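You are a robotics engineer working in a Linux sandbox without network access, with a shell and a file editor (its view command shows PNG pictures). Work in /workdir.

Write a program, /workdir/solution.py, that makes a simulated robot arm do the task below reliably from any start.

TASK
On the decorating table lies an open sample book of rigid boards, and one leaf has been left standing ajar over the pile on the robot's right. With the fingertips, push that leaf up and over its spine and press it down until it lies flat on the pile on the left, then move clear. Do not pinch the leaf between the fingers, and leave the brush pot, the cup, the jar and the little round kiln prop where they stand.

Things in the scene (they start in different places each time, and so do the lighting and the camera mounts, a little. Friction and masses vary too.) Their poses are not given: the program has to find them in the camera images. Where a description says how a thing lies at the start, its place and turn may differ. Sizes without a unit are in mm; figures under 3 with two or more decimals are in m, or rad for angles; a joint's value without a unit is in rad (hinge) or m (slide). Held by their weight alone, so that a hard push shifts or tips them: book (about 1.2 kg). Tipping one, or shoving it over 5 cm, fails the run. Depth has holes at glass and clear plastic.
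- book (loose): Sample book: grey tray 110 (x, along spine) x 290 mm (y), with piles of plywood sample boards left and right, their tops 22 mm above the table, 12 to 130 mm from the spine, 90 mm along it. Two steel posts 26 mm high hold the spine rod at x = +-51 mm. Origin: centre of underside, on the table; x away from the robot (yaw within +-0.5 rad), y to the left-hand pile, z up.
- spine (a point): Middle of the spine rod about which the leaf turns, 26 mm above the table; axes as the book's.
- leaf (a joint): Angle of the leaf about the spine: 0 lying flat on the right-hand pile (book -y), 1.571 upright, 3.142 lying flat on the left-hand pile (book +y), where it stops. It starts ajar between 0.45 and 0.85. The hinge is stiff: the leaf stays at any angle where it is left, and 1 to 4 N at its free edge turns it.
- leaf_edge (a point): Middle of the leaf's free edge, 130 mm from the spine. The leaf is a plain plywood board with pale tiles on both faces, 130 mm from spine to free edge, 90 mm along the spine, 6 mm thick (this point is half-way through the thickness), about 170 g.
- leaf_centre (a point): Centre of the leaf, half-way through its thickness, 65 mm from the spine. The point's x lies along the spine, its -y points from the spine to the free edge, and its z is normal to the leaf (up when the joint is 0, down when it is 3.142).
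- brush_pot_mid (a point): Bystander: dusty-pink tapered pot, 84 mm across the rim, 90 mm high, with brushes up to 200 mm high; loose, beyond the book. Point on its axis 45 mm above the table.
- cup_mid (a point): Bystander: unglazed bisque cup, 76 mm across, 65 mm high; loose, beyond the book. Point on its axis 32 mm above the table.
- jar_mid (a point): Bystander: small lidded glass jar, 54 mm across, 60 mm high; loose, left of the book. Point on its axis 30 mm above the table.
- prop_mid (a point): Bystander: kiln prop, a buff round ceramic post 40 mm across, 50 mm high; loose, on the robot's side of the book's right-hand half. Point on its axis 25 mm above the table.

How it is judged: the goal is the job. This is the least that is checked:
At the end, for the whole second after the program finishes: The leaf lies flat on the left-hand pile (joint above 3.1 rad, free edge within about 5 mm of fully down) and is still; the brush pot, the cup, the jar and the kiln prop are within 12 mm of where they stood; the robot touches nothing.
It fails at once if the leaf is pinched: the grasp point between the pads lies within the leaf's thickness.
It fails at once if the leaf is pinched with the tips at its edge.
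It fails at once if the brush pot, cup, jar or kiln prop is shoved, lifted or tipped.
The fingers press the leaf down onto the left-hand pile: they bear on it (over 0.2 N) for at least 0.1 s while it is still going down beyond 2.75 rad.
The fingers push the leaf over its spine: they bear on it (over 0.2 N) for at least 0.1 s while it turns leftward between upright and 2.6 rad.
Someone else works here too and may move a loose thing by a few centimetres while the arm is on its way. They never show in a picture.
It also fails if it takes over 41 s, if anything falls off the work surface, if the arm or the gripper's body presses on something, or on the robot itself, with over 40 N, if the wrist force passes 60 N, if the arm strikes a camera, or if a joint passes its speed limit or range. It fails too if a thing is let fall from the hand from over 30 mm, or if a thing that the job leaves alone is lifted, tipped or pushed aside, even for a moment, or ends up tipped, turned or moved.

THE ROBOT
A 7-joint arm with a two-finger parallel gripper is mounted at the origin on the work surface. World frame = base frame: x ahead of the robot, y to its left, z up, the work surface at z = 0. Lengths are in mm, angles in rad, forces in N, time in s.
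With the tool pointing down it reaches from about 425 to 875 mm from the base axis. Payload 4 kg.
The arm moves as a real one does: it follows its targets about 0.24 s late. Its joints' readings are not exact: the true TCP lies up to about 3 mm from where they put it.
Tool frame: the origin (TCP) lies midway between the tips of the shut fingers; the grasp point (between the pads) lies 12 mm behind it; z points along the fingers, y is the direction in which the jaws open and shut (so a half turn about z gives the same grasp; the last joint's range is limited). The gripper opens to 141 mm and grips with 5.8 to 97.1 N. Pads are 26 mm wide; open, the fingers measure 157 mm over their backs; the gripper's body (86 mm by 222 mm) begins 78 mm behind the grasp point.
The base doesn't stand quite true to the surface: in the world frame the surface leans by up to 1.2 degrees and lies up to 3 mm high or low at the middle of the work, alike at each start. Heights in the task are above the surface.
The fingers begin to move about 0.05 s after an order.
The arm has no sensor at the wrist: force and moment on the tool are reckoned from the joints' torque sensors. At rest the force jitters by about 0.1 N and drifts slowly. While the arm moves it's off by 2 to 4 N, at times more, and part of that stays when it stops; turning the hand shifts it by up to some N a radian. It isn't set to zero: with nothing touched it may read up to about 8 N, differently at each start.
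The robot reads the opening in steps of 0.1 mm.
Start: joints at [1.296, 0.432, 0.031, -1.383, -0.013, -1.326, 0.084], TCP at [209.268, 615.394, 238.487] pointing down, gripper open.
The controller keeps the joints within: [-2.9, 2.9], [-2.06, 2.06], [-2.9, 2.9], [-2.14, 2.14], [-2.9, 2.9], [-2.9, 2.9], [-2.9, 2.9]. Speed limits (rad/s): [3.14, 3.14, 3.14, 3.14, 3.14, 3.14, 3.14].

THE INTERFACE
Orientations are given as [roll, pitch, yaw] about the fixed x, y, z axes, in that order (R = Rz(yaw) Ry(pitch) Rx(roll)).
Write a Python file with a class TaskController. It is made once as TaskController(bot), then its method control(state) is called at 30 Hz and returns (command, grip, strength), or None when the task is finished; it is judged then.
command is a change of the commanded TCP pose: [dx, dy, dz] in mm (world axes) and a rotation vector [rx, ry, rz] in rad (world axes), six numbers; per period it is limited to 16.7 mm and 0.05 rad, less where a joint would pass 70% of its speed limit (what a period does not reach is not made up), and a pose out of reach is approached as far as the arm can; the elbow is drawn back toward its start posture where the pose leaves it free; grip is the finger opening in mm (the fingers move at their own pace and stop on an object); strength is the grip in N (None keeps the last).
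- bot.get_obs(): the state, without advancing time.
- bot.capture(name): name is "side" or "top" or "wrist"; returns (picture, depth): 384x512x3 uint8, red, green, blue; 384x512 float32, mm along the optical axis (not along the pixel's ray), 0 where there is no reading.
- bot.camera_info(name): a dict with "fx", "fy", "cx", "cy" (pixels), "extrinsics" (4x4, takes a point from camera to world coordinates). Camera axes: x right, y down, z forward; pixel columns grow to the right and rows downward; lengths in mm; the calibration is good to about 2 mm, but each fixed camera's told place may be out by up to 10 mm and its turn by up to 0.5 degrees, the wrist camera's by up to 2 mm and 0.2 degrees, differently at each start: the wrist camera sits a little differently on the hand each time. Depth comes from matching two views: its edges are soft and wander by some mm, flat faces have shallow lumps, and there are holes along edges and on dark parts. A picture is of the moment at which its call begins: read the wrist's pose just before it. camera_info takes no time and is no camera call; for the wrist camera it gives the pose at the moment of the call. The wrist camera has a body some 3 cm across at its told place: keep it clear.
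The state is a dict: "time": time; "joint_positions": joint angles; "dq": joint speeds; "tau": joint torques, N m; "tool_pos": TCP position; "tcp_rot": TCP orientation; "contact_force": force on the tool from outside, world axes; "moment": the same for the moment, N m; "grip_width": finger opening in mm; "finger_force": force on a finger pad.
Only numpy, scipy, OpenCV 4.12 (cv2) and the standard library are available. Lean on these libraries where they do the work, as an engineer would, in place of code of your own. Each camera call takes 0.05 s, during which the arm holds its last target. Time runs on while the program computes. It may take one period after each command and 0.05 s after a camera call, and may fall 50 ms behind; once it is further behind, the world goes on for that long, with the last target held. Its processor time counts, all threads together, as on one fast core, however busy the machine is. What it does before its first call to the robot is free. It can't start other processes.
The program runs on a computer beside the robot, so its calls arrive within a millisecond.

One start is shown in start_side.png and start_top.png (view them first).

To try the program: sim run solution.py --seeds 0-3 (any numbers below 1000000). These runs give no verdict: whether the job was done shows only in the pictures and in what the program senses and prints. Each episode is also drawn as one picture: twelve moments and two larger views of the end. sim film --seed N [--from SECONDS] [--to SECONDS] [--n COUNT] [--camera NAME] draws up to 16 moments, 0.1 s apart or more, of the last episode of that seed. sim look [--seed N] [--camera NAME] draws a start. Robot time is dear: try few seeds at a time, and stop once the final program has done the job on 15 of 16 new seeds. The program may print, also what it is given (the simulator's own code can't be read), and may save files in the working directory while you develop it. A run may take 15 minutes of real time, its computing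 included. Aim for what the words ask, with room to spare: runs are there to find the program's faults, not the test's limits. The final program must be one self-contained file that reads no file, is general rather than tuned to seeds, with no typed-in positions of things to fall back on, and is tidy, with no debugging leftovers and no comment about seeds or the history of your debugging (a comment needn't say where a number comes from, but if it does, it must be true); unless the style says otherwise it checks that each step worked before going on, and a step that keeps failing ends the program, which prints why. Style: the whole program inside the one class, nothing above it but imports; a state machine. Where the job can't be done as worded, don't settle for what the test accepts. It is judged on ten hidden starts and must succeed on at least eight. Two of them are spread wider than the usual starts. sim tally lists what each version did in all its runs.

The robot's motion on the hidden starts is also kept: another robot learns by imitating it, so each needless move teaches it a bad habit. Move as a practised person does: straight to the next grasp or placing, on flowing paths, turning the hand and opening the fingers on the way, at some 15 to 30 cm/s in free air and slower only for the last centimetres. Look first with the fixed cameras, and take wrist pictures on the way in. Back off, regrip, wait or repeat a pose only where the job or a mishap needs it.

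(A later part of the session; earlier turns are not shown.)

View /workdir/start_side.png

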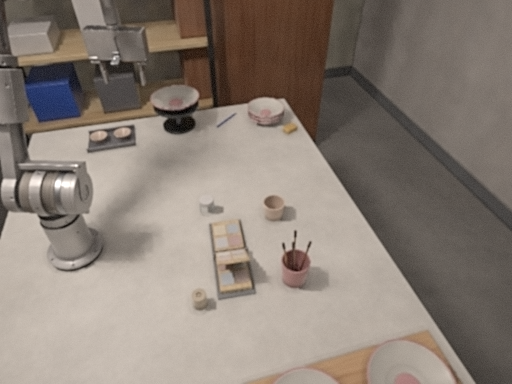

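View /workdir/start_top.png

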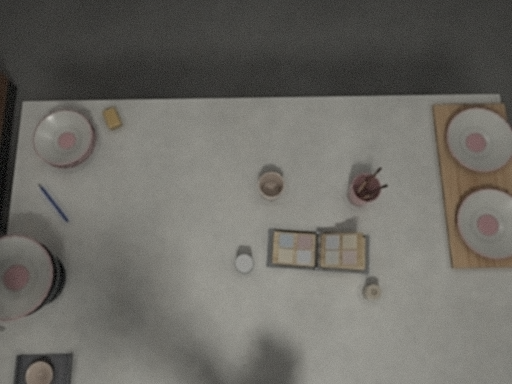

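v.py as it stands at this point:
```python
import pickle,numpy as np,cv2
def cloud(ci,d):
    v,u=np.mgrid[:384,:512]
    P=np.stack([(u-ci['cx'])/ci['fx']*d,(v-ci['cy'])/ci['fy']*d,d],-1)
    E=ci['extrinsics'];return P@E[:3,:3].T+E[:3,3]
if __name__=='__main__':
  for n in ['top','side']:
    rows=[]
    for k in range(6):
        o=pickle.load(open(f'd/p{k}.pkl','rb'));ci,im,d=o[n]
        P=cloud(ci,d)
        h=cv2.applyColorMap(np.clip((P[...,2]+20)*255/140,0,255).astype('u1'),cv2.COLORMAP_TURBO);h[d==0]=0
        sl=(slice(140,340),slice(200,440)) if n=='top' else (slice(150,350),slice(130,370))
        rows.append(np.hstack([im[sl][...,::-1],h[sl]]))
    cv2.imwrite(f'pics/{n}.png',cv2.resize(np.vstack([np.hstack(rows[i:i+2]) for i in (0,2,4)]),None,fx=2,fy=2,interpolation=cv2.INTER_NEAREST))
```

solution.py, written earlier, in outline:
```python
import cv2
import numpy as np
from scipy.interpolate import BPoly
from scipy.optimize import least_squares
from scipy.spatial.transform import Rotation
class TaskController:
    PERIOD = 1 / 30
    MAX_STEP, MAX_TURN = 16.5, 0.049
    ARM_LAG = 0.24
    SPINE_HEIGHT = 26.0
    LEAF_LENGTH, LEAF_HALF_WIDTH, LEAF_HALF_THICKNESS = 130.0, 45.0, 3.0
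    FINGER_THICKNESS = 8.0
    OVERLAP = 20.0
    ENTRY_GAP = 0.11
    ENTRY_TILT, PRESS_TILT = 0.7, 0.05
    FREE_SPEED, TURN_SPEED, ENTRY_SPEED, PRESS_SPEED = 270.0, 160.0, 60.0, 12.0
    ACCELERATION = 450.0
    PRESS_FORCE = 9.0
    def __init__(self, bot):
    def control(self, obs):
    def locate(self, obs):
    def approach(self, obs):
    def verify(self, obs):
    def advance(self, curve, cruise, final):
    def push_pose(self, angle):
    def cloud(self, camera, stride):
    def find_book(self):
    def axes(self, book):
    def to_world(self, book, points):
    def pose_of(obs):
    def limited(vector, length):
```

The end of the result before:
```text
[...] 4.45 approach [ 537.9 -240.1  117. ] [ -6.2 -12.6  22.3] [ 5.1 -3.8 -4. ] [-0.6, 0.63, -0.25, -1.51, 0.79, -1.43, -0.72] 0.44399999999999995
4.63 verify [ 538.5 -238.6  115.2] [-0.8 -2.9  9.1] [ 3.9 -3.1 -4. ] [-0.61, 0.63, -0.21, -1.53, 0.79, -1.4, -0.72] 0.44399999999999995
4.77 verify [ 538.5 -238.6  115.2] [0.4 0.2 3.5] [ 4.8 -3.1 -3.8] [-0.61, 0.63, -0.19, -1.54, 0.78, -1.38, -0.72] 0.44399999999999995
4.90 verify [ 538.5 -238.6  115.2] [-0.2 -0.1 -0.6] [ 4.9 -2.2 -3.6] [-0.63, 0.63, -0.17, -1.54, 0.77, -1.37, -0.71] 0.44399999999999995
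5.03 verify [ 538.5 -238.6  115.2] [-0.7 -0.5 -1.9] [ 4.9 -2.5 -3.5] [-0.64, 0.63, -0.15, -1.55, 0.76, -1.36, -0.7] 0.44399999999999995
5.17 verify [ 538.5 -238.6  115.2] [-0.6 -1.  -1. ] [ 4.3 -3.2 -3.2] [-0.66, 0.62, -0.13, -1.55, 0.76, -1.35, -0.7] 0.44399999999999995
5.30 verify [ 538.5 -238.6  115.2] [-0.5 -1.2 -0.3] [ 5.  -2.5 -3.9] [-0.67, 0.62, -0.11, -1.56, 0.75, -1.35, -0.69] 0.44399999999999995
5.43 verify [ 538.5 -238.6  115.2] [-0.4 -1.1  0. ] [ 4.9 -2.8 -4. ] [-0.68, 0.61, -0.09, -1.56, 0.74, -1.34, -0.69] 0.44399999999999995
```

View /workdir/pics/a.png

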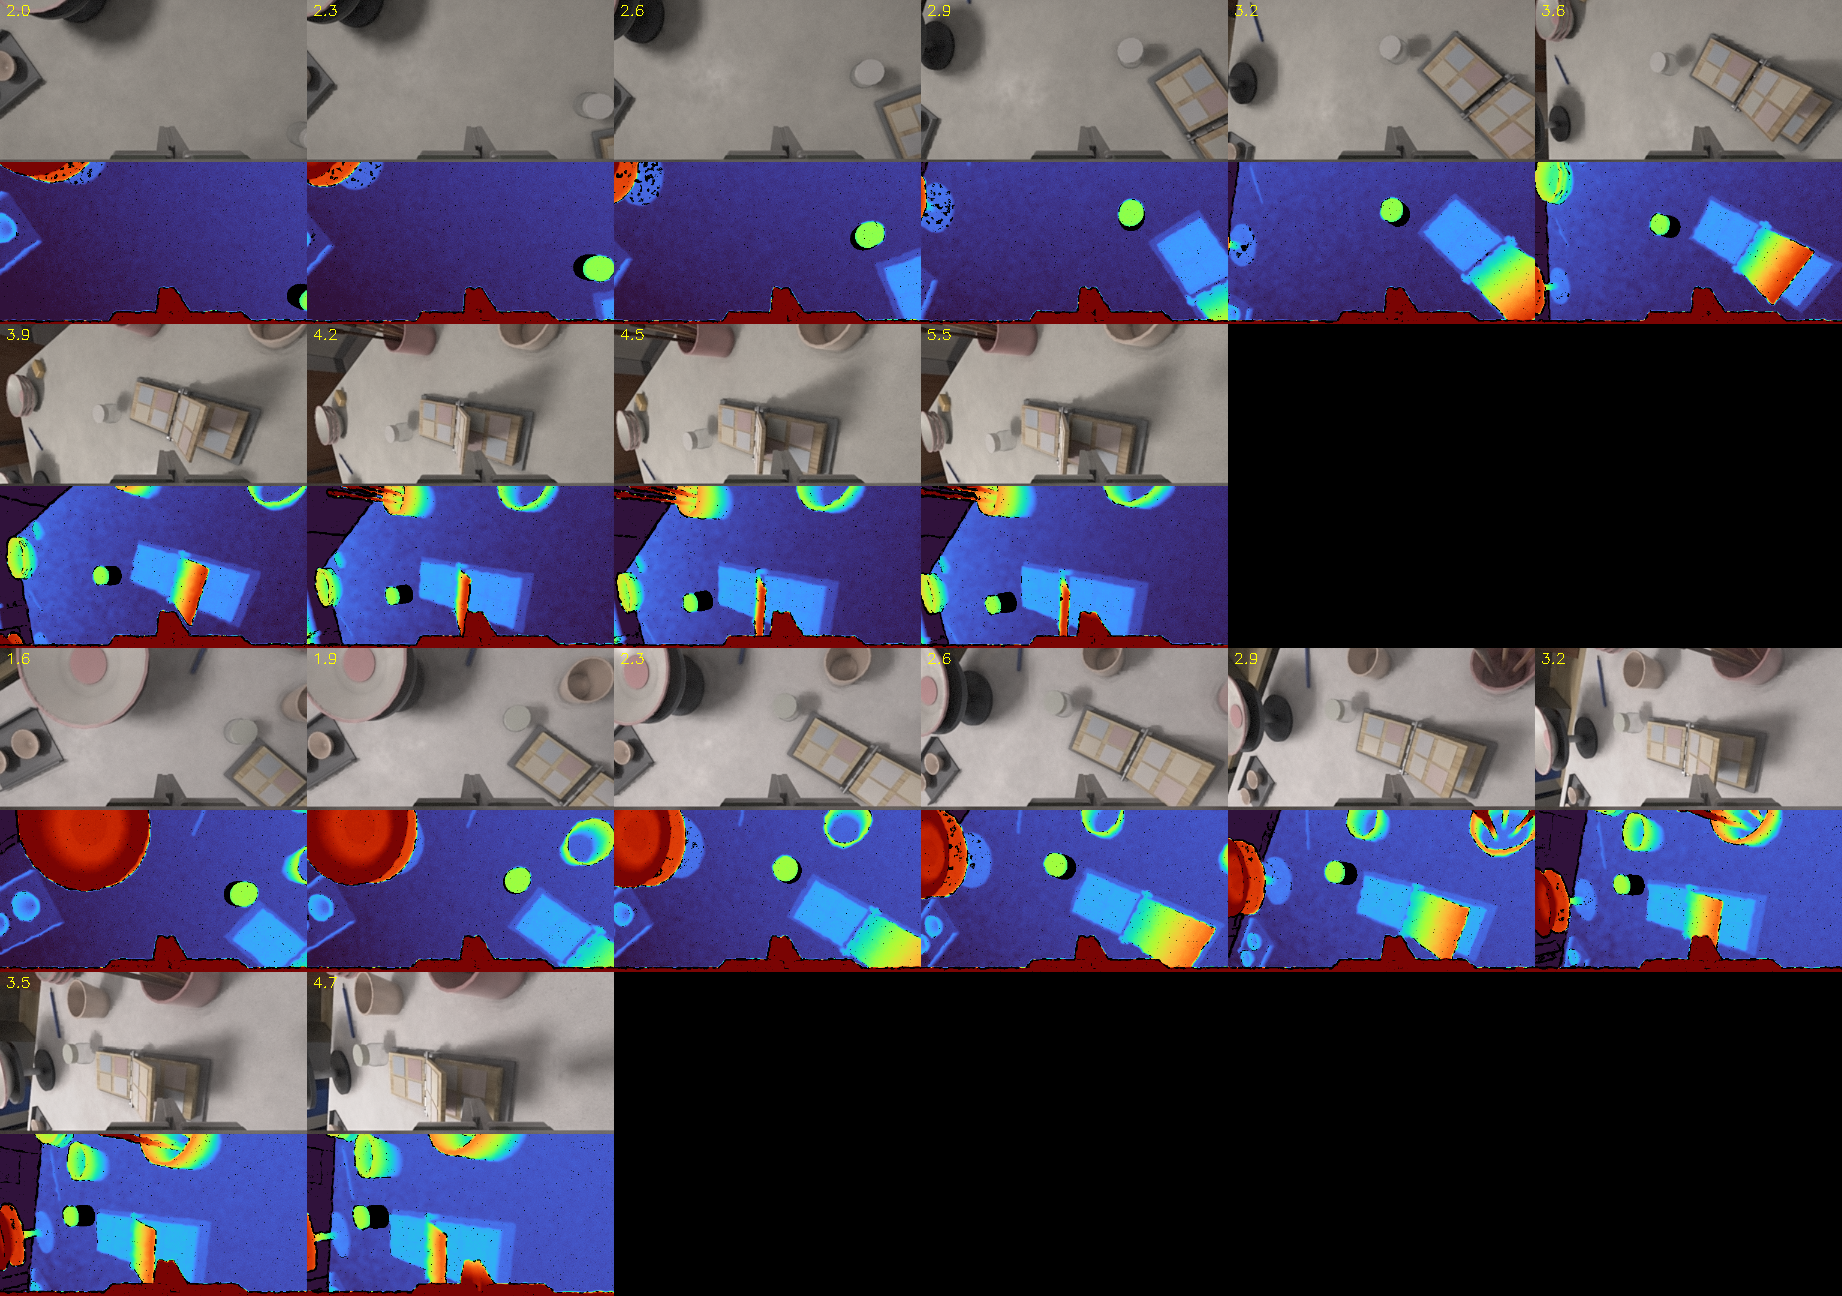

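```bash
cd /workdir; cat > t2.py <<'E'
from v import *
from scipy.spatial.transform import Rotation as R
from scipy.optimize import least_squares
import glob,time
from solution import TaskController as T
np.set_printoptions(precision=2,suppress=True,linewidth=200)
def box(p,c,h):
    q=np.abs(p-c)-h
    return np.linalg.norm(np.maximum(q,0),axis=1)+np.minimum(q.max(1),0)
def dist(c,b,P):
    p=(P-b[:3])@c.axes(b)
    co,si=np.cos(b[4]),np.sin(b[4])
    leaf=box(p@np.array([[1,0,0],[0,-co,si],[0,si,co]]),[0,65,0],[45,65,3])
    f=np.c_[p[:,0],np.abs(p[:,1]),p[:,2]]
    pile=box(f,[0,71,-15],[45,59,11])
    tray=box(f,[0,0,-26],[55,145,TR])
    table=np.hypot(p[:,2]+26,np.maximum(np.minimum(55-abs(f[:,0]),145-f[:,1]),0))
    return np.abs(np.stack([leaf,pile,tray,table]))
TR=5
ims=[]
for f in sorted(glob.glob('d/a_*')):
    log,pics,nrm=pickle.load(open(f,'rb'));c=T(None);c.normal=nrm;b0=log[0][4];print(f,b0,nrm*100)
    for n,ob,ci,im,d,st in pics:
        if n=='side':continue
        s=3 if n=='wrist' else 1
        P=cloud(ci,d)[::s,::s][d[::s,::s]>0]
        tp=(P-ob['tool_pos'])@R.from_euler('xyz',ob['tcp_rot']).as_matrix()
        F=tp[(tp[:,2]<5)&(abs(tp[:,1])<40)&(tp[:,2]>-100)]
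        P=P[~((tp[:,2]<15)&(abs(tp[:,0])<25)&(abs(tp[:,1])<25))&(tp[:,2]>-60)]
        p=(P-b0[:3])@c.axes(b0);m=(abs(p[:,0])<90)&(abs(p[:,1])<180)&(p[:,2]<150);P=P[m];p=p[m]
        if len(P)<500:continue
        P=P[np.random.default_rng(0).permutation(len(P))[:800]]
        t=time.process_time();b=b0
        for sc in(10,2.5):
            b=least_squares(lambda b:dist(c,b,P).min(0),b,loss='cauchy',f_scale=sc,x_scale=[1,1,1,.01,.01],max_nfev=12,ftol=1e-3).x
        t=time.process_time()-t
        D=dist(c,b,P);inl=D.min(0)<4
        Q=P[inl&(D.argmin(0)==3)];cc=np.linalg.lstsq(np.c_[Q[:,:2],np.ones(len(Q))],Q[:,2],rcond=None)[0]
        print(n,'%.2f'%ob['time'],m.sum(),b[:3],b[3:].round(3).tolist(),np.bincount(D.argmin(0)[inl],minlength=4),(~inl).sum(),'%.0fms'%(t*1e3),-cc[:2]*100)
        if n=='wrist' and ob['time']<3.7:last=(ci,d,b)
        if n=='wrist':FF=(cloud(ci,d)[d>0]-ob['tool_pos'])@R.from_euler('xyz',ob['tcp_rot']).as_matrix()
    ci,d,b=last;p=(cloud(ci,d)[d>0]-b[:3])@c.axes(b);p=p[(abs(p[:,0])<35)&(abs(p[:,1])<170)]
    img=np.zeros((450,1020,3),'u1');ij=np.c_[(115-p[:,2])*3,(170-p[:,1])*3].astype(int);ij=ij[(ij[:,0]>=0)&(ij[:,0]<450)];img[ij[:,0],ij[:,1]]=255
    for z in(-26,-4,0):img[(115-z)*3,::4]=(0,0,255)
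    for y in(-130,0,130):img[::4,(170-y)*3]=(0,0,255)
    cv2.line(img,(510,345),(int(510+390*np.cos(b[4])),int(345-390*np.sin(b[4]))),(0,255,0));ims.append(img)
for z in range(-95,10,5):
    q=FF[(abs(FF[:,2]-z)<2.5)&(abs(FF[:,1])<30)&(abs(FF[:,0])<30)]
    if len(q)>10:print(z,len(q),np.percentile(q[:,0],[2,50,98]),np.percentile(q[:,1],[2,98]))
cv2.imwrite('pics/a.png',np.vstack([np.hstack(ims[:2]),np.hstack(ims[2:])]))
cv2.imwrite('pics/b.png',cv2.resize([p for p in pics if p[0]=='wrist'][-1][3][150:280,170:390,::-1],None,fx=5,fy=5,interpolation=cv2.INTER_CUBIC))
E
OMP_NUM_THREADS=1 python3 t2.py
```

View /workdir/pics/a.png

View /workdir/pics/b.png

```text
d/a_483_27.pkl [483.13  27.62  28.98  -0.4    0.65] [-2.43 -0.5  99.97]
top 0.00 7534 [479.63  27.01  29.19] [-0.42, 0.672] [114 178  76 290] 142 35ms [-2.18 -0.6 ]
wrist 1.62 572 [462.8   18.45  22.3 ] [-0.417, 0.65] [  0 114 106 319] 33 59ms [-2.09 -0.17]
wrist 1.93 1424 [517.62 146.73  24.06] [-0.403, 0.411] [  2 469 129 124] 76 80ms [-1.89  0.03]
wrist 2.25 2849 [468.88  39.21  21.6 ] [-0.455, 0.456] [ 76 268  98 278] 80 85ms [-1.58 -0.15]
wrist 2.57 3989 [465.52  27.81  21.  ] [-0.421, 0.723] [183 162  65 325] 65 58ms [-1.38 -0.07]
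wrist 2.88 4699 [461.88  20.52  20.76] [-0.415, 0.762] [181 169  83 316] 51 65ms [-1.18 -0.25]
wrist 3.20 4245 [463.12  22.64  21.1 ] [-0.401, 0.741] [129 203  69 371] 28 38ms [-0.94 -0.54]
wrist 3.52 3411 [462.14  23.55  21.41] [-0.408, 0.748] [ 57 250  77 385] 31 55ms [-0.94 -0.81]
wrist 3.83 3531 [463.96  23.71  21.49] [-0.404, 0.696] [ 43 275  84 359] 39 78ms [-0.92 -0.79]
wrist 4.78 3865 [470.36  20.78  21.73] [-0.334, 0.696] [ 52 275 102 330] 41 55ms [-0.81 -0.9 ]
top 4.83 7122 [479.03  24.77  29.52] [-0.391, 0.678] [130 174  74 276] 146 32ms [-1.8  -0.53]
d/a_588_-88.pkl [588.1  -88.95  28.58   0.1    0.45] [-1.87  0.18 99.98]
top 0.00 7136 [585.32 -92.13  29.19] [0.106, 0.534] [150 148  65 307] 130 47ms [-1.55  0.37]
wrist 2.37 601 [577.83 -85.74  22.17] [0.051, 0.45] [  0  86  94 393] 28 45ms [-0.92  0.03]
wrist 2.68 1496 [586.96 -71.39  22.01] [0.171, -0.926] [  1 262 131 370] 36 81ms [-1.22 -0.08]
wrist 3.00 2441 [582.23 -83.4   21.9 ] [0.101, 0.444] [ 65 276  82 352] 25 61ms [-1.37 -0.56]
wrist 3.32 3324 [580.81 -83.48  21.88] [0.099, 0.479] [172 212  83 315] 18 55ms [-1.23 -0.6 ]
wrist 3.63 4101 [580.63 -81.78  21.86] [0.072, 0.479] [187 147  72 371] 23 51ms [-1.09 -0.6 ]
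wrist 3.95 3762 [581.39 -81.82  22.17] [0.075, 0.484] [145 184  69 380] 22 53ms [-1.11 -0.74]
wrist 4.27 3325 [582.64 -82.49  22.77] [0.067, 0.49] [109 217  78 368] 28 39ms [-1.06 -0.7 ]
wrist 4.58 3478 [582.15 -82.81  22.85] [0.075, 0.495] [ 88 211  70 390] 41 67ms [-1.01 -0.82]
wrist 5.53 3798 [582.68 -82.58  23.07] [0.074, 0.492] [ 98 208  79 392] 23 57ms [-1.26 -0.73]
top 5.58 7027 [583.91 -91.38  28.9 ] [0.098, 0.515] [144 155  69 293] 139 50ms [-1.85  0.22]
d/a_594_-110.pkl [ 594.1  -110.49   34.67   -0.4     0.65] [-1.9  -0.54 99.98]
top 0.00 7436 [ 589.03 -115.73   34.7 ] [-0.49, 0.775] [105 187  72 284] 152 46ms [-1.46 -0.59]
wrist 2.30 544 [1241.73  220.59   35.87] [2.169, 0.65] [  0   0   0 351] 193 31ms [-2.25  0.58]
wrist 2.62 1561 [598.85 -31.76  21.44] [0.172, -0.227] [ 74 354 112 176] 84 84ms [-1.44  0.35]
wrist 2.93 3012 [ 579.78 -112.1    20.47] [-0.525, 0.697] [ 81 282  93 308] 36 92ms [-1.23 -0.35]
wrist 3.25 4072 [ 583.87 -112.71   20.8 ] [-0.478, 0.791] [216 168  79 293] 44 59ms [-1.19 -0.53]
wrist 3.57 4633 [ 578.6  -118.33   21.08] [-0.488, 0.834] [159 196  62 356] 27 42ms [-1.18 -0.98]
wrist 3.88 4017 [ 580.11 -116.78   21.93] [-0.492, 0.779] [ 95 248  77 346] 34 51ms [-1.35 -1.05]
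wrist 4.20 3379 [ 580.82 -116.09   22.55] [-0.48, 0.777] [ 53 289  59 369] 30 41ms [-1.01 -1.36]
wrist 4.52 3598 [ 580.75 -116.66   22.78] [-0.478, 0.774] [ 39 278  90 361] 32 76ms [-1.21 -1.27]
wrist 5.47 3887 [ 580.96 -116.85   22.94] [-0.484, 0.776] [ 30 292  72 387] 19 95ms [-1.38 -1.29]
top 5.52 7229 [ 589.24 -113.33   34.53] [-0.493, 0.757] [125 190  66 264] 155 49ms [-1.98 -0.2 ]
d/a_644_251.pkl [644.98 251.55  23.65   0.5    0.45] [-1.78 -1.13 99.98]
top 0.00 6826 [648.91 251.04  23.76] [0.46, 0.568] [119 158  81 263] 179 31ms [-2.23 -1.1 ]
wrist 1.63 2089 [633.39 263.18  24.82] [0.462, 0.214] [ 41 299 112 250] 98 43ms [-1.49 -0.08]
wrist 1.95 2846 [641.04 249.52  24.83] [0.481, 0.409] [ 95 248  93 287] 77 27ms [-1.37 -0.21]
wrist 2.27 3719 [639.94 250.21  25.08] [0.475, 0.49] [170 182  76 295] 77 41ms [-1.39 -0.29]
wrist 2.58 4403 [646.61 233.98  25.78] [0.454, 0.645] [208 136  66 341] 49 57ms [-1.16 -0.22]
wrist 2.90 4178 [647.02 234.32  26.56] [0.446, 0.634] [157 174  81 335] 53 33ms [-1.24 -0.35]
wrist 3.22 3514 [648.3  235.22  27.3 ] [0.442, 0.638] [ 95 232  93 339] 41 29ms [-1.15 -0.26]
wrist 3.53 3329 [648.49 235.43  27.66] [0.445, 0.581] [ 95 260  87 320] 38 57ms [-1.13 -0.51]
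wrist 4.68 3926 [649.17 235.79  27.71] [0.443, 0.581] [ 77 265  86 341] 31 59ms [-1.09 -0.35]
top 4.73 6436 [646.88 250.61  23.61] [0.455, 0.57] [134 179  73 243] 171 54ms [-1.92 -1.11]
-95 901 [21.25 22.93 23.6 ] [-28.84  29.07]
-90 177 [17.8  22.08 22.92] [-28.63  28.02]
-85 67 [15.03 19.59 21.15] [-21.24  28.62]
-80 55 [12.79 17.77 19.17] [-21.61  25.84]
-75 50 [11.06 15.08 17.45] [-21.42  20.55]
-70 62 [ 8.47 11.93 14.96] [-12.03  19.15]
-65 92 [ 5.42 11.55 12.96] [-13.01  11.72]
-60 197 [ 4.71 11.56 12.53] [-12.49  10.3 ]
-55 291 [ 2.76 10.97 12.62] [-12.86   8.27]
-50 178 [ 6.58 11.65 12.44] [-13.32  10.08]
-45 150 [ 3.89 11.55 12.21] [-17.29   8.54]
-40 135 [ 5.44 11.58 12.32] [-16.91   8.38]
-35 135 [-0.73 11.41 12.13] [-12.57  20.77]
-30 118 [ 3.46 11.47 12.16] [-11.48  12.3 ]
-25 97 [ 4.07 11.53 12.34] [-12.12  10.17]
-20 79 [ 1.22 11.46 12.18] [-11.51  13.25]
-15 67 [-5.04 11.18 11.85] [-10.9   23.35]
-10 63 [ 1.27 11.03 11.76] [-11.23  10.12]
-5 40 [ 1.83 10.69 11.56] [-9.62 12.24]
0 18 [-7.    9.56 11.01] [-12.53  13.79]
5 15 [-9.21  8.09  9.45] [-12.74  15.29]
```

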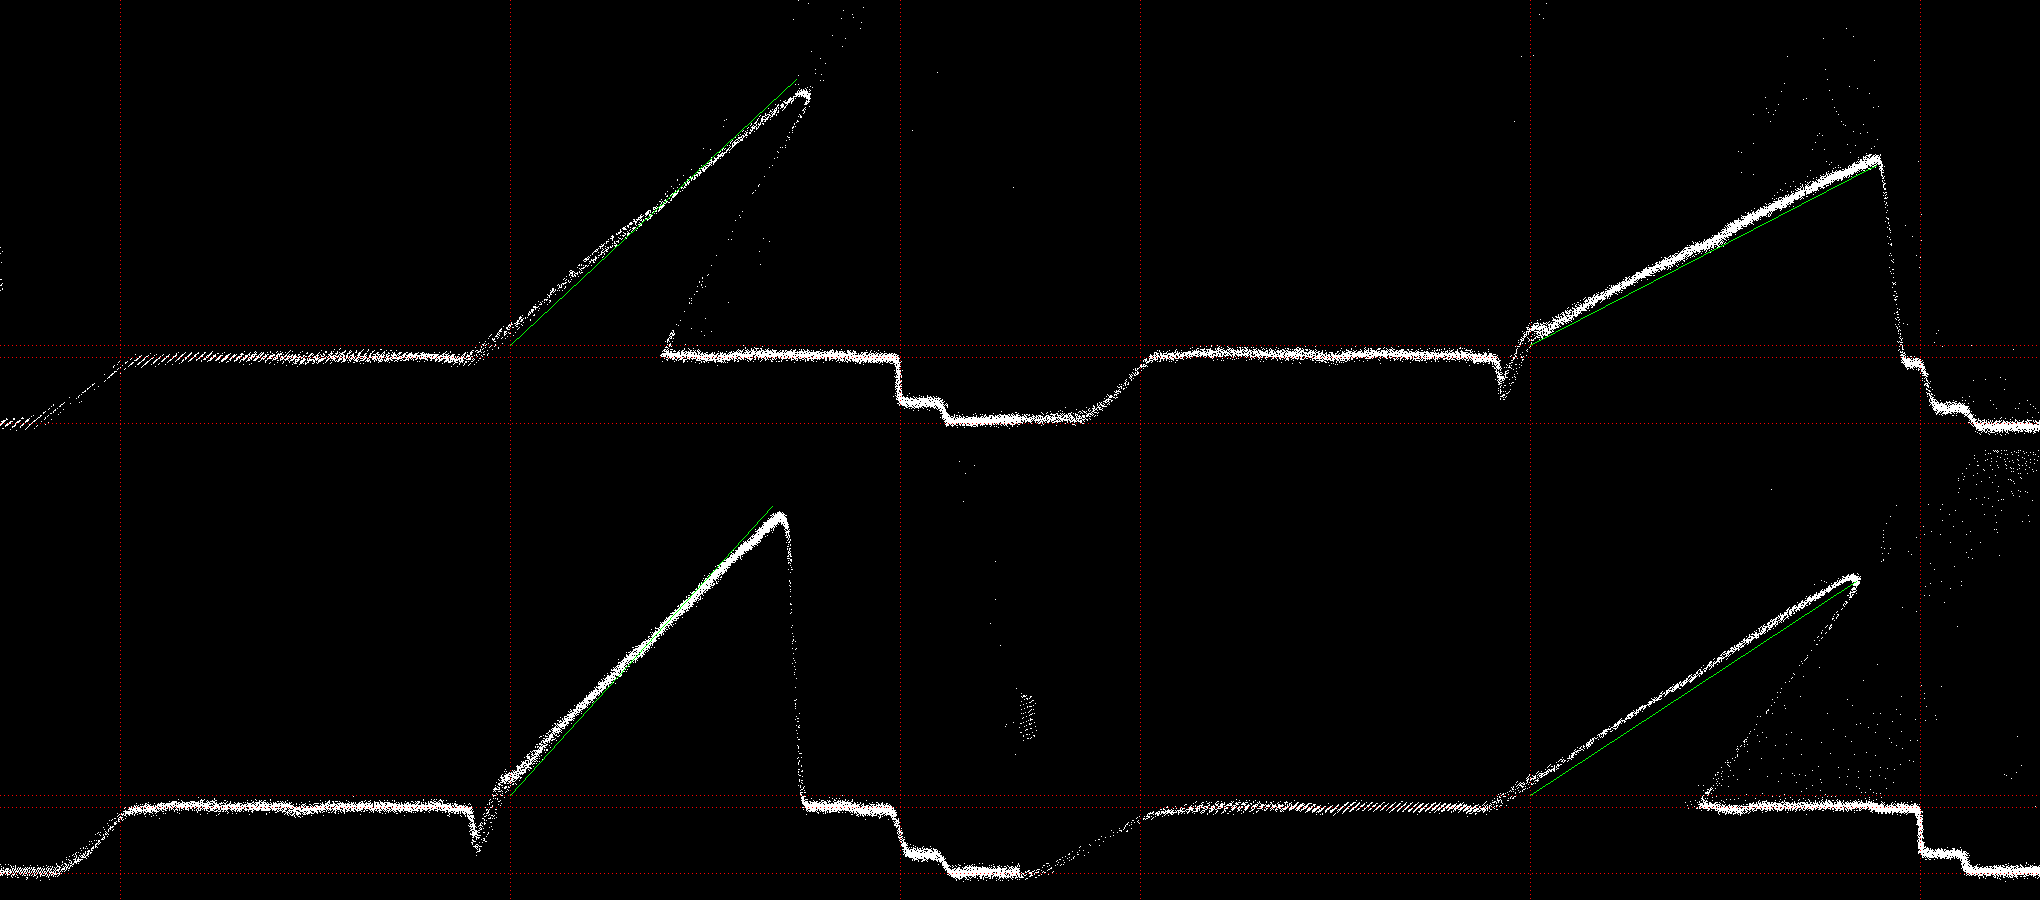

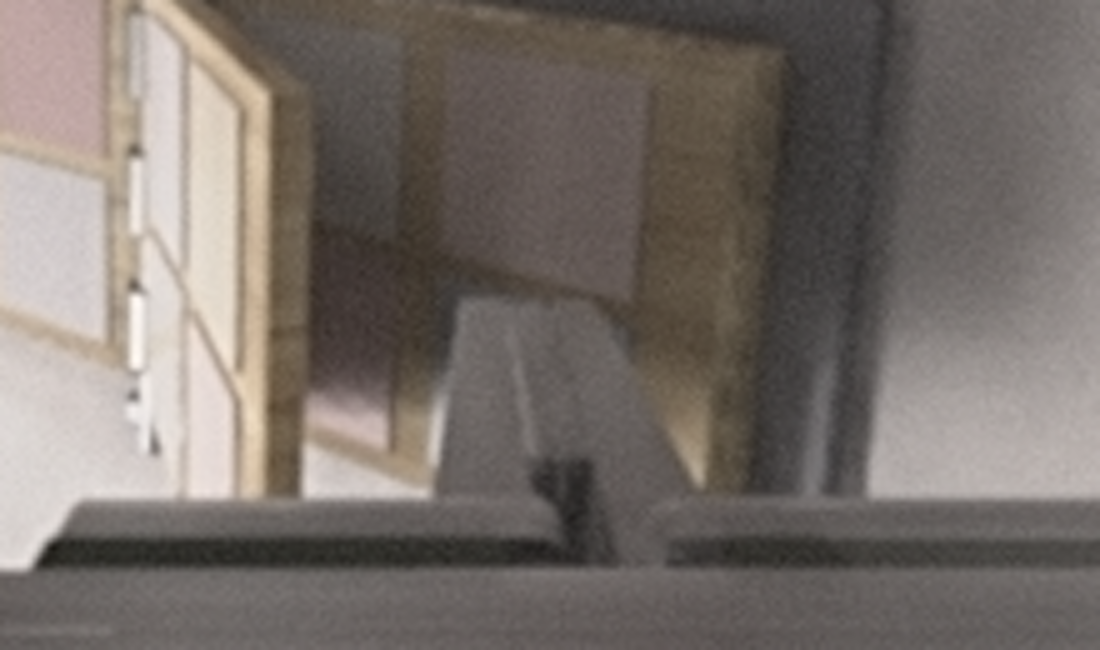

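```bash
cd /workdir; cat > solution.py <<'E'
import cv2
import numpy as np
from scipy.interpolate import BPoly
from scipy.spatial.transform import Rotation


class TaskController:
    """Pushes the ajar leaf of the sample book over its spine with the shut fingertips.

    States: locate -> approach -> turn -> press -> withdraw -> verify. A step that goes
    wrong leads to withdraw and verify, and from there to a new approach.

    The book frame has its origin in the middle of the spine, x along the spine, y toward
    the left pile and z up. A book estimate is [origin (3), rotation vector (3), leaf angle].
    The jaws open across the spine, so the hand's narrow side passes between the bystanders
    and only one finger meets the leaf. Units are mm, rad, s and N.
    """

    PERIOD = 1 / 30
    MAX_STEP, MAX_TURN = 16.5, 0.049

    # Heights in the book frame, and sizes.
    TABLE_Z, TRAY_Z, PILE_Z = -26.0, -20.0, -4.0
    TRAY_HALF_SIZE = (55.0, 145.0)
    LENGTH, HALF_WIDTH, HALF_THICKNESS, PILE_START = 130.0, 45.0, 3.0, 12.0
    FINGER_THICKNESS = 8.0

    OVERLAP = 21.0  # how far the fingertips reach past the leaf's free edge
    ENTRY_GAP = 0.12  # angle by which they pass beneath the leaf on the way in
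    CHECK_ANGLE = 2.0  # leaf angle at which a picture checks that it is coming along
    PRESS_ANGLE = np.pi - 0.05  # commanded leaf angle at which the slow press begins
    FLAT_ANGLE = 3.1
    ENTRY_TILT, PRESS_TILT = 0.7, 0.05  # lean of the hand from upright, toward the right pile

    FREE_SPEED, TURN_SPEED, ENTRY_SPEED, PRESS_SPEED = 270.0, 160.0, 50.0, 12.0
    ACCELERATION, BRAKING = 500.0, 300.0
    PRESS_FORCE, BLOCKED_FORCE = 7.0, 25.0
    PRESS_TRAVEL = 20.0
    PICTURE_INTERVAL = 0.3
    MAX_ATTEMPTS, MAX_BAD_PICTURES, TIME_LIMIT = 3, 6, 38.0

    def __init__(self, bot):
        self.bot = bot
        self.random = np.random.default_rng(0)
        self.state = self.locate
        self.position = self.rotation = None  # commanded pose
        self.start = None  # commanded pose at the start of the state
        self.seen = None  # latest book estimate
        self.book = None  # estimate that the path uses; glides toward the latest one
        self.time = self.dt = self.speed = self.progress = 0.0
        self.last_picture = -np.inf
        self.forces = []
        self.free_force = self.turning_force = self.turn_start = None
        self.confirmed = self.pressed = False
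        self.attempts = self.bad_pictures = 0

    def control(self, obs):
        if self.position is None:
            self.position, self.rotation = self.pose_of(obs)
            self.free_force = np.array(obs["contact_force"])
        self.dt = float(np.clip(obs["time"] - self.time, self.PERIOD, 0.15))
        self.time = obs["time"]
        self.forces.append(np.array(obs["contact_force"]))
        target = self.state(obs) if self.time < self.TIME_LIMIT else self.stop("out of time")
        if target is None:
            return None
        step = self.limited(target[0] - self.position, self.MAX_STEP)
        turn = self.limited((target[1] * self.rotation.inv()).as_rotvec(), self.MAX_TURN)
        self.position = self.position + step
        self.rotation = Rotation.from_rotvec(turn) * self.rotation
        return np.r_[step, turn], 0.0, 20.0

    # States. Each returns the next target pose, or None to end the program.

    def locate(self, obs):
        """Finds the book with the top camera."""
        points, eye = self.cloud("top", 1)
        self.seen = self.fit_book(points, eye, self.search_book(points))
        if self.seen is None:
            return self.look_again("the top camera does not find the book")
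        self.book = self.seen.copy()
        return self.begin_attempt()

    def approach(self, obs):
        """Swings over the book and slips the fingertips under the leaf, watching the book all the way."""
        if self.blocked():
            return self.back_off("the hand met something on the way in")
        entry, rotation = self.push_pose(self.book[6] - self.ENTRY_GAP)
        distance = np.linalg.norm(entry - self.position)
        if distance > 15 and self.time - self.last_picture > self.PICTURE_INTERVAL and self.book_in_view():
            self.confirmed = self.track(self.seen)
            if self.bad_pictures >= self.MAX_BAD_PICTURES:
                return self.stop("the wrist camera does not find the book")
        settled = self.follow_estimate()

        start, start_rotation = self.start
        back = rotation.apply([0, 0, -1])
        above = entry + 80 * back
        above[2] = max(above[2], start[2] + 20)
        middle = (start + above) / 2
        middle[:2] *= (np.hypot(*start[:2]) + np.hypot(*above[:2])) / 2 / np.hypot(*middle[:2])
        path = self.bezier(start, middle, above, entry + 170 * back, entry + 80 * back, entry)
        # Until the book's place is sure, the hand keeps short of the leaf.
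        clear_to_enter = self.confirmed and settled
        if self.advance(path, self.FREE_SPEED, self.ENTRY_SPEED, 0 if clear_to_enter else 70):
            self.turn_start = self.book[6] - self.ENTRY_GAP
            self.confirmed = False
            self.enter(self.turn)
            return entry, rotation
        swing = (rotation * start_rotation.inv()).as_rotvec() * self.ease(self.progress / 0.65)
        return path(self.progress), Rotation.from_rotvec(swing) * start_rotation

    def turn(self, obs):
        """Carries the leaf round the spine while the hand straightens up."""
        if self.blocked():
            return self.back_off("the leaf does not give way")
        tip = self.to_book(self.book, obs["tool_pos"])
        tip_angle = np.arctan2(tip[2], -tip[1])
        if not self.confirmed and tip_angle > self.CHECK_ANGLE:
            self.confirmed = self.track() and abs(self.seen[6] - tip_angle) < 0.3
            if not self.confirmed:
                return self.back_off("the leaf is not following the fingers")
        self.follow_estimate()
        sweep = max(self.PRESS_ANGLE - self.turn_start, 0.01)
        if self.advance(lambda share: self.push_point(self.turn_start + sweep * share),
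                        self.TURN_SPEED, self.PRESS_SPEED):
            self.turning_force = np.median(self.forces[-5:], axis=0)
            self.enter(self.press)
            return self.push_pose(self.turn_start + sweep)
        return self.push_pose(self.turn_start + sweep * self.progress)

    def press(self, obs):
        """Presses on slowly until the pile is felt beneath the leaf."""
        up = self.axes(self.book)[:, 2]
        if (np.mean(self.forces[-2:], axis=0) - self.turning_force) @ up > self.PRESS_FORCE:
            self.pressed = True
            return self.back_off()
        if (self.start[0] - self.position) @ up > self.PRESS_TRAVEL:
            return self.back_off("the pile was not felt")
        return self.position - up * self.PRESS_SPEED * self.dt, self.rotation

    def withdraw(self, obs):
        """Draws the fingers back along their length and lifts the hand clear."""
        start, rotation = self.start
        drawn_back = start + rotation.apply([0, 0, -70])
        path = self.bezier(start, drawn_back, drawn_back + [0, 0, 60])
        if self.advance(path, self.FREE_SPEED, 10):
            self.enter(self.verify)
            return path(1), rotation
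        return path(self.progress), rotation

    def verify(self, obs):
        """Looks at the leaf from the clear position, then ends or goes in again."""
        if not self.track():
            return self.look_again("the book is not seen after withdrawing")
        if self.pressed and self.seen[6] > self.FLAT_ANGLE:
            print("Done: the leaf lies flat on the left pile (%.2f rad)." % self.seen[6])
            return None
        print("The leaf stands at %.2f rad and is not pressed home." % self.seen[6])
        self.book = self.seen.copy()
        return self.begin_attempt()

    # Transitions

    def enter(self, state):
        self.state, self.progress = state, 0.0
        self.start = self.position, self.rotation
        return self.start

    def begin_attempt(self):
        if self.attempts == self.MAX_ATTEMPTS:
            return self.stop("the leaf is not flat after %d attempts" % self.attempts)
        self.confirmed = self.attempts > 0
        self.attempts += 1
        self.pressed, self.speed, self.bad_pictures = False, 0.0, 0
        return self.enter(self.approach)

    def back_off(self, mishap=None):
        if mishap:
            print("Backing off: %s." % mishap)
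        self.speed = self.ENTRY_SPEED
        return self.enter(self.withdraw)

    def look_again(self, reason):
        return self.stop(reason) if self.bad_pictures >= self.MAX_BAD_PICTURES else (self.position, self.rotation)

    @staticmethod
    def stop(reason):
        print("Stopped: %s." % reason)

    def blocked(self):
        return np.linalg.norm(np.mean(self.forces[-2:], axis=0) - self.free_force) > self.BLOCKED_FORCE

    # Motion

    def advance(self, path, cruise, final_speed, stop_short=0):
        """Moves the progress (0 to 1) along the path by one period; true at its end."""
        shares = np.linspace(self.progress, 1, 40)
        along = np.r_[0, np.cumsum(np.linalg.norm(np.diff(path(shares), axis=0), axis=1))]
        room = max(along[-1] - stop_short, 0)
        braked = np.sqrt(2 * self.BRAKING * room + (0 if stop_short else final_speed ** 2))
        self.speed = min(self.speed + self.ACCELERATION * self.dt, cruise, braked)
        self.progress = float(np.interp(self.speed * self.dt, along, shares))
        return self.progress >= 1

    def follow_estimate(self):
        """Lets the path's book estimate glide toward the latest one; true when they agree."""
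        gap = self.seen - self.book
        size = np.linalg.norm(np.r_[gap[:3], self.LENGTH * gap[3:6]])
        self.book += gap * min(6 * self.dt, 120 * self.dt / max(size, 1e-9))
        return size < 12

    def hand_tilt(self, angle):
        return self.ENTRY_TILT + (self.PRESS_TILT - self.ENTRY_TILT) * self.ease((angle - 0.8) / 2.2)

    def push_point(self, angle):
        """TCP position(s) at which the fingers bear on the leaf at the given angle(s).

        While the leaf is flatter than the fingers, its edge rests on the back of the upper
        fingertip; after that the tip bears on its face.
        """
        crossing = np.pi / 2 - self.hand_tilt(angle) - angle
        hook = np.maximum(crossing, 0)
        radius = self.LENGTH - self.OVERLAP * np.cos(hook) + self.FINGER_THICKNESS * np.sin(hook)
        behind = self.HALF_THICKNESS + self.FINGER_THICKNESS * np.abs(np.cos(crossing)) + self.OVERLAP * np.sin(hook)
        cos, sin = np.cos(angle), np.sin(angle)
        local = np.stack([0 * cos, -radius * cos - behind * sin, radius * sin - behind * cos], axis=-1)
        return local @ self.axes(self.book).T + self.book[:3]

    def push_pose(self, angle):
        lean = Rotation.from_rotvec([np.pi + self.hand_tilt(angle), 0, 0])
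        return self.push_point(angle), Rotation.from_rotvec(self.book[3:6]) * lean

    # Perception

    def cloud(self, camera, stride):
        """World points of one depth picture, less the smeared edges, and the camera's position."""
        info = self.bot.camera_info(camera)
        depth = self.bot.capture(camera)[1]
        self.last_picture = self.time
        kernel = np.ones((3, 3), np.uint8)
        smooth = cv2.medianBlur(depth, 3)
        spread = cv2.morphologyEx(smooth, cv2.MORPH_GRADIENT, kernel)
        sound = (depth > 0) & (spread < 7 * depth / info["fx"])
        rows, cols = (stride * index for index in np.nonzero(sound[::stride, ::stride]))
        z = smooth[rows, cols]
        points = np.c_[(cols - info["cx"]) / info["fx"] * z, (rows - info["cy"]) / info["fy"] * z, z]
        pose = np.asarray(info["extrinsics"])
        return points @ pose[:3, :3].T + pose[:3, 3], pose[:3, 3]

    def book_in_view(self):
        """Whether the wrist camera has the leaf's edge and the spine in its picture."""
        info = self.bot.camera_info("wrist")
        pose = np.asarray(info["extrinsics"])
        edge = self.LENGTH * self.leaf_axes(self.seen[6])[:, 1]
        marks = np.array([edge, [0, 0, 0]]) @ self.axes(self.seen).T + self.seen[:3]
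        x, y, z = ((marks - pose[:3, 3]) @ pose[:3, :3]).T
        return bool(np.all((np.abs(x) < 0.72 * z) & (np.abs(y) < 0.5 * z)))

    def track(self, guess=None):
        """Updates the estimate from a wrist picture; without a guess the leaf may be at any angle."""
        tip, hand = self.pose_of(self.bot.get_obs())
        points, eye = self.cloud("wrist", 3)
        x, y, z = ((points - tip) @ hand.as_matrix()).T
        points = points[(z > 8) | ((z > -60) & (np.hypot(x, y) > 25))]  # leave out the gripper
        if guess is None:
            guess = np.r_[self.seen[:6], self.search_leaf(points, eye)]
        book = self.fit_book(points, eye, guess)
        if book is not None:
            self.seen = book
        return book is not None

    def search_book(self, points):
        """Rough book estimate: the best match of its relief in a height map of the table."""
        low = points[::20][np.abs(points[::20, 2]) < 50]
        design, on_table = np.c_[low[:, :2], np.ones(len(low))], np.ones(len(low), bool)
        for tolerance in (20, 10, 6, 6):
            plane = np.linalg.lstsq(design[on_table], low[on_table, 2], rcond=None)[0]
            on_table = np.abs(design @ plane - low[:, 2]) < tolerance
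        height = points[:, 2] - points[:, :2] @ plane[:2] - plane[2]

        cell, size, corner = 6.0, 220, np.array([-60.0, -660.0])  # the map covers the arm's reach ahead
        index = np.floor((points[:, :2] - corner) / cell).astype(int)
        keep = (index >= 0).all(1) & (index < size).all(1) & (height > -20)
        flat = index[keep] @ [size, 1]
        relief = np.bincount(flat, height[keep], size ** 2) / np.maximum(np.bincount(flat, None, size ** 2), 1)
        relief = relief.reshape(size, size).astype(np.float32)

        x, y = np.mgrid[-10:11, -25:26] * cell
        outline = (np.abs(x) <= self.HALF_WIDTH) & (np.abs(y) <= self.LENGTH)
        matches = []
        for yaw in np.linspace(-0.8, 0.8, 11):
            warp = cv2.getRotationMatrix2D((size / 2, size / 2), -np.degrees(yaw), 1)
            turned = cv2.warpAffine(relief, warp, (size, size))
            for angle in (0.5, 0.75):
                on_leaf = (y <= 0) & (-y <= self.LENGTH * np.cos(angle))
                model = np.where(on_leaf, self.HALF_THICKNESS - y * np.tan(angle), self.PILE_Z) - self.TABLE_Z
                costs = cv2.matchTemplate(turned, (model * outline).astype(np.float32), cv2.TM_SQDIFF)
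                cost, _, (col, row), _ = cv2.minMaxLoc(costs)
                centre = cv2.invertAffineTransform(warp) @ [col + x.shape[1] // 2, row + x.shape[0] // 2, 1]
                matches.append((cost, *(corner + cell * (centre[::-1] + 0.5)), yaw, angle))
        _, x, y, yaw, angle = min(matches)
        rotation = Rotation.from_rotvec([plane[1], -plane[0], 0]) * Rotation.from_rotvec([0, 0, yaw])
        return np.r_[x, y, plane @ [x, y, 1] - self.TABLE_Z, rotation.as_rotvec(), angle]

    def search_leaf(self, points, eye):
        """Rough leaf angle: the one whose face holds the most points, or the last one known."""
        local = self.to_book(self.seen, points)
        radius = np.hypot(local[:, 1], local[:, 2])
        local = local[(np.abs(local[:, 0]) < self.HALF_WIDTH) & (radius > 50) & (radius < self.LENGTH) & (local[:, 2] > 0)]
        angles, eye = np.linspace(0, np.pi, 48), self.to_book(self.seen, eye)
        counts = [np.sum(np.linalg.norm(self.leaf_offsets(local, eye, angle), axis=1) < 4) for angle in angles]
        return angles[np.argmax(counts)] if max(counts) > 30 else self.seen[6]

    def fit_book(self, points, eye, guess):
        """Fits the book and its leaf to the points by robust ICP; None if the fit is poor."""
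        book = guess.copy()
        for reach, scales in ((70, (30, 30, 20, 20, 15, 15, 10, 10)), (20, (8, 6, 4, 4, 3, 3, 3, 3))):
            near = np.all(np.abs(self.to_book(book, points)) < np.r_[np.add(self.TRAY_HALF_SIZE, reach), 150], axis=1)
            sample = points[self.random.permutation(np.flatnonzero(near))[:900]]
            for scale in scales:
                local = self.to_book(book, sample)
                offset, part = self.surface_offsets(local, self.to_book(book, eye), book[6])
                miss = np.linalg.norm(offset, axis=1)
                normal = offset / np.maximum(miss, 1e-6)[:, None]
                lever = np.cross(local, normal) / self.LENGTH
                jacobian = np.c_[normal, lever, -lever[:, 0] * (part == 0)]
                weighted = jacobian.T / (1 + (miss / scale) ** 2) ** 2
                change = np.linalg.solve(weighted @ jacobian + 0.5 * np.eye(7), weighted @ miss)
                rotation = Rotation.from_rotvec(book[3:6])
                book[:3] += rotation.apply(change[:3])
                book[3:6] = (rotation * Rotation.from_rotvec(change[3:6] / self.LENGTH)).as_rotvec()
                book[6] += change[6] / self.LENGTH
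        on_leaf, on_piles, on_floor = np.bincount(part[miss < 4], minlength=3)
        self.diag = (on_leaf, on_piles, on_floor, len(sample))
        if on_leaf + on_piles < 200 or on_leaf + on_piles + on_floor < 0.75 * len(sample):
            self.bad_pictures += 1
            return None
        self.bad_pictures = 0
        if on_leaf < 60:  # seen edge-on, the leaf shows too little to correct its angle
            book[6] = guess[6]
        return book

    def surface_offsets(self, local, eye, angle):
        """Offset of each point from the nearest surface, and which that is: 0 leaf, 1 pile, 2 tray or table."""
        side, folded = np.sign(local), np.abs(local[:, :2])
        pile = np.c_[folded - np.clip(folded, [0, self.PILE_START], [self.HALF_WIDTH, self.LENGTH]), local[:, 2] - self.PILE_Z]
        pile[:, :2] *= side[:, :2]
        # Tray and table show only outside the outline of the piles.
        beyond = folded - [self.HALF_WIDTH, self.LENGTH]
        sideways = np.minimum(beyond, 0) * (beyond == beyond.max(axis=1, keepdims=True)) * side[:, :2]
        floor = np.c_[sideways, local[:, 2] - np.where(np.all(folded < self.TRAY_HALF_SIZE, axis=1), self.TRAY_Z, self.TABLE_Z)]
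        offsets = np.stack([self.leaf_offsets(local, eye, angle), pile, floor])
        part = np.einsum("ijk,ijk->ij", offsets, offsets).argmin(axis=0)
        return offsets[part, np.arange(len(local))], part

    def leaf_offsets(self, local, eye, angle):
        """Offset of each point from the face of the leaf that is turned to the camera."""
        axes = self.leaf_axes(angle)
        face = np.copysign(self.HALF_THICKNESS, eye @ axes[:, 2])
        points = local @ axes
        return (points - np.clip(points, [-self.HALF_WIDTH, 0, face], [self.HALF_WIDTH, self.LENGTH, face])) @ axes.T

    # Geometry

    @staticmethod
    def leaf_axes(angle):
        """Columns: along the spine, toward the free edge, normal to the leaf."""
        cos, sin = np.cos(angle), np.sin(angle)
        return np.array([[1, 0, 0], [0, -cos, sin], [0, sin, cos]])

    @staticmethod
    def axes(book):
        return Rotation.from_rotvec(book[3:6]).as_matrix()

    def to_book(self, book, points):
        return (np.asarray(points) - book[:3]) @ self.axes(book)

    @staticmethod
    def pose_of(obs):
        return np.array(obs["tool_pos"], float), Rotation.from_euler("xyz", obs["tcp_rot"])

    @staticmethod
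    def bezier(*points):
        return BPoly(np.array(points)[:, None], [0, 1])

    @staticmethod
    def limited(vector, length):
        return vector * min(1.0, length / max(np.linalg.norm(vector), 1e-9))

    @staticmethod
    def ease(share):
        share = np.clip(share, 0, 1)
        return share * share * (3 - 2 * share)
E
cat > t3.py <<'E'
import pickle,numpy as np,glob,time
from solution import TaskController as T
np.set_printoptions(precision=3,suppress=True,linewidth=200)
class B:
    def set(s,p):s.p=p
    def get_obs(s):return s.p[1]
    def camera_info(s,n):return s.p[2]
    def capture(s,n):return s.p[3],s.p[4]
if __name__=='__main__':
  b=B();rg=np.random.default_rng(1)
  for k in range(6):
    o=pickle.load(open(f'd/p{k}.pkl','rb'));b.set(('top',o['st'])+o['top']);c=T(b);t=time.process_time()
    P,e=c.cloud('top',1);g=c.search_book(P);print(k,g,c.fit_book(P,e,g),np.array(c.diag),time.process_time()-t)
  for f in sorted(glob.glob('d/a_*')):
    log,pics,_=pickle.load(open(f,'rb'));c=T(b);b.set(pics[0]);P,e=c.cloud('top',1);c.seen=c.fit_book(P,e,c.search_book(P));print(f,c.seen)
    for p in pics:
        if p[0]!='wrist':continue
        b.set(p)
        if not c.book_in_view():continue
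        t=time.process_time();ok=c.track(c.seen);t=time.process_time()-t;ref=c.seen.copy();dg=np.array(c.diag)
        errs=[]
        for i in range(20):
            a=rg.uniform(0,6.28);g=ref+[50*np.cos(a),50*np.sin(a),0,0,0,rg.uniform(-.25,.25),0]
            if c.track(g):errs.append(np.linalg.norm(np.r_[(c.seen-ref)[:3],130*(c.seen-ref)[5:]]))
            c.seen=ref.copy()
        print('%.2f'%p[1]['time'],ok,ref,dg,'%.0fms'%(t*1e3),len(errs),np.sort(errs)[[len(errs)//2,-2,-1]].round(1))
E
OMP_NUM_THREADS=1 python3 t3.py
```

```text
0 [580.843 -85.663  28.243  -0.003  -0.018   0.16    0.5  ] [586.248 -91.922  29.043  -0.009  -0.018   0.092   0.487] [179 178 373 900] 0.14545206499999996
1 [ 587.611 -117.512   34.395    0.01    -0.017   -0.48     0.75 ] [ 589.507 -115.8     34.48     0.002   -0.008   -0.48     0.752] [166 234 349 900] 0.12012457300000001
2 [477.166  21.16   28.679   0.011  -0.022  -0.48    0.75 ] [478.804  22.489  28.974   0.016  -0.019  -0.35    0.7  ] [182 196 354 900] 0.08493776099999994
3 [639.076 258.536  23.665   0.007  -0.02    0.48    0.5  ] [648.349 249.488  23.322   0.     -0.016   0.441   0.572] [171 202 350 900] 0.12052383199999994
4 [597.897  19.185  18.777   0.008  -0.015  -0.48    0.5  ] [588.935   6.868  18.96    0.005  -0.026  -0.449   0.664] [163 207 369 900] 0.1111773749999998
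5 [619.643 219.109  25.219   0.006  -0.019  -0.16    0.5  ] [619.675 215.603  25.07   -0.001  -0.029  -0.204   0.457] [189 192 359 900] 0.11122103300000008
d/a_483_27.pkl [478.804  22.489  28.974   0.016  -0.019  -0.35    0.7  ]
2.88 True [461.123  22.763  21.092   0.004  -0.014  -0.414   0.687] [268 235 377 900] 20ms 20 [1.5 3.6 3.8]
3.20 True [462.202  23.918  21.292   0.007  -0.008  -0.415   0.685] [183 285 410 900] 20ms 20 [2.3 3.2 4.3]
3.52 True [464.719  22.967  21.653   0.009  -0.009  -0.417   0.685] [ 17 374 486 900] 16ms 20 [1.3 2.2 2.5]
3.83 True [464.198  23.343  21.642   0.009  -0.012  -0.412   0.685] [ 18 402 445 900] 19ms 20 [1.4 2.2 2.8]
4.78 True [465.076  23.341  21.817   0.009  -0.011  -0.414   0.685] [ 13 409 452 900] 19ms 20 [1.1 2.  2.7]
d/a_588_-88.pkl [586.248 -91.922  29.043  -0.009  -0.018   0.092   0.487]
3.63 True [582.499 -82.147  22.006   0.006  -0.012   0.064   0.488] [272 222 384 900] 17ms 20 [1.7 3.  3.1]
3.95 True [582.415 -81.87   22.723   0.007  -0.011   0.086   0.487] [247 262 367 900] 16ms 20 [0.9 1.7 1.8]
4.27 True [582.963 -81.214  23.414   0.007  -0.012   0.059   0.487] [140 321 408 900] 12ms 20 [1.4 1.9 1.9]
4.58 True [583.357 -81.594  23.634   0.008  -0.014   0.066   0.489] [ 76 353 452 900] 12ms 20 [1.4 1.8 2. ]
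5.53 True [583.838 -82.957  23.929   0.008  -0.013   0.073   0.491] [ 70 336 458 900] 12ms 20 [1.5 2.5 2.7]
d/a_594_-110.pkl [ 589.507 -115.8     34.48     0.002   -0.008   -0.48     0.752]
3.57 True [ 582.188 -118.361   21.215    0.012   -0.008   -0.489    0.773] [236 272 375 900] 14ms 20 [2.2 3.6 3.8]
3.88 True [ 581.44  -116.914   22.078    0.013   -0.01    -0.503    0.773] [104 334 443 900] 18ms 20 [1.  1.6 1.6]
4.20 True [ 582.305 -117.14    22.739    0.014   -0.009   -0.491    0.773] [ 10 427 433 900] 16ms 20 [1.  1.9 2.1]
4.52 True [ 581.52  -117.643   22.991    0.015   -0.011   -0.495    0.773] [ 16 444 421 900] 11ms 20 [1.1 2.8 2.9]
5.47 True [ 581.06  -117.179   23.141    0.015   -0.012   -0.495    0.773] [  8 436 432 900] 10ms 20 [1.6 2.3 2.7]
d/a_644_251.pkl [648.349 249.488  23.322   0.     -0.016   0.441   0.572]
2.58 True [648.119 235.525  26.011  -0.002  -0.013   0.449   0.574] [324 209 340 900] 12ms 20 [3.  3.9 4. ]
2.90 True [647.169 235.677  26.528   0.     -0.015   0.435   0.574] [251 219 415 900] 11ms 20 [1.  1.8 2.2]
3.22 True [649.308 237.034  27.233   0.001  -0.013   0.43    0.573] [136 330 403 900] 11ms 20 [0.9 2.7 3.3]
3.53 True [648.823 236.77   27.558   0.002  -0.012   0.44    0.573] [ 50 347 463 900] 12ms 20 [1.8 2.5 3. ]
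4.68 True [649.2   236.682  27.631   0.002  -0.014   0.448   0.573] [ 26 383 470 900] 12ms 20 [1.4 2.3 2.3]
```

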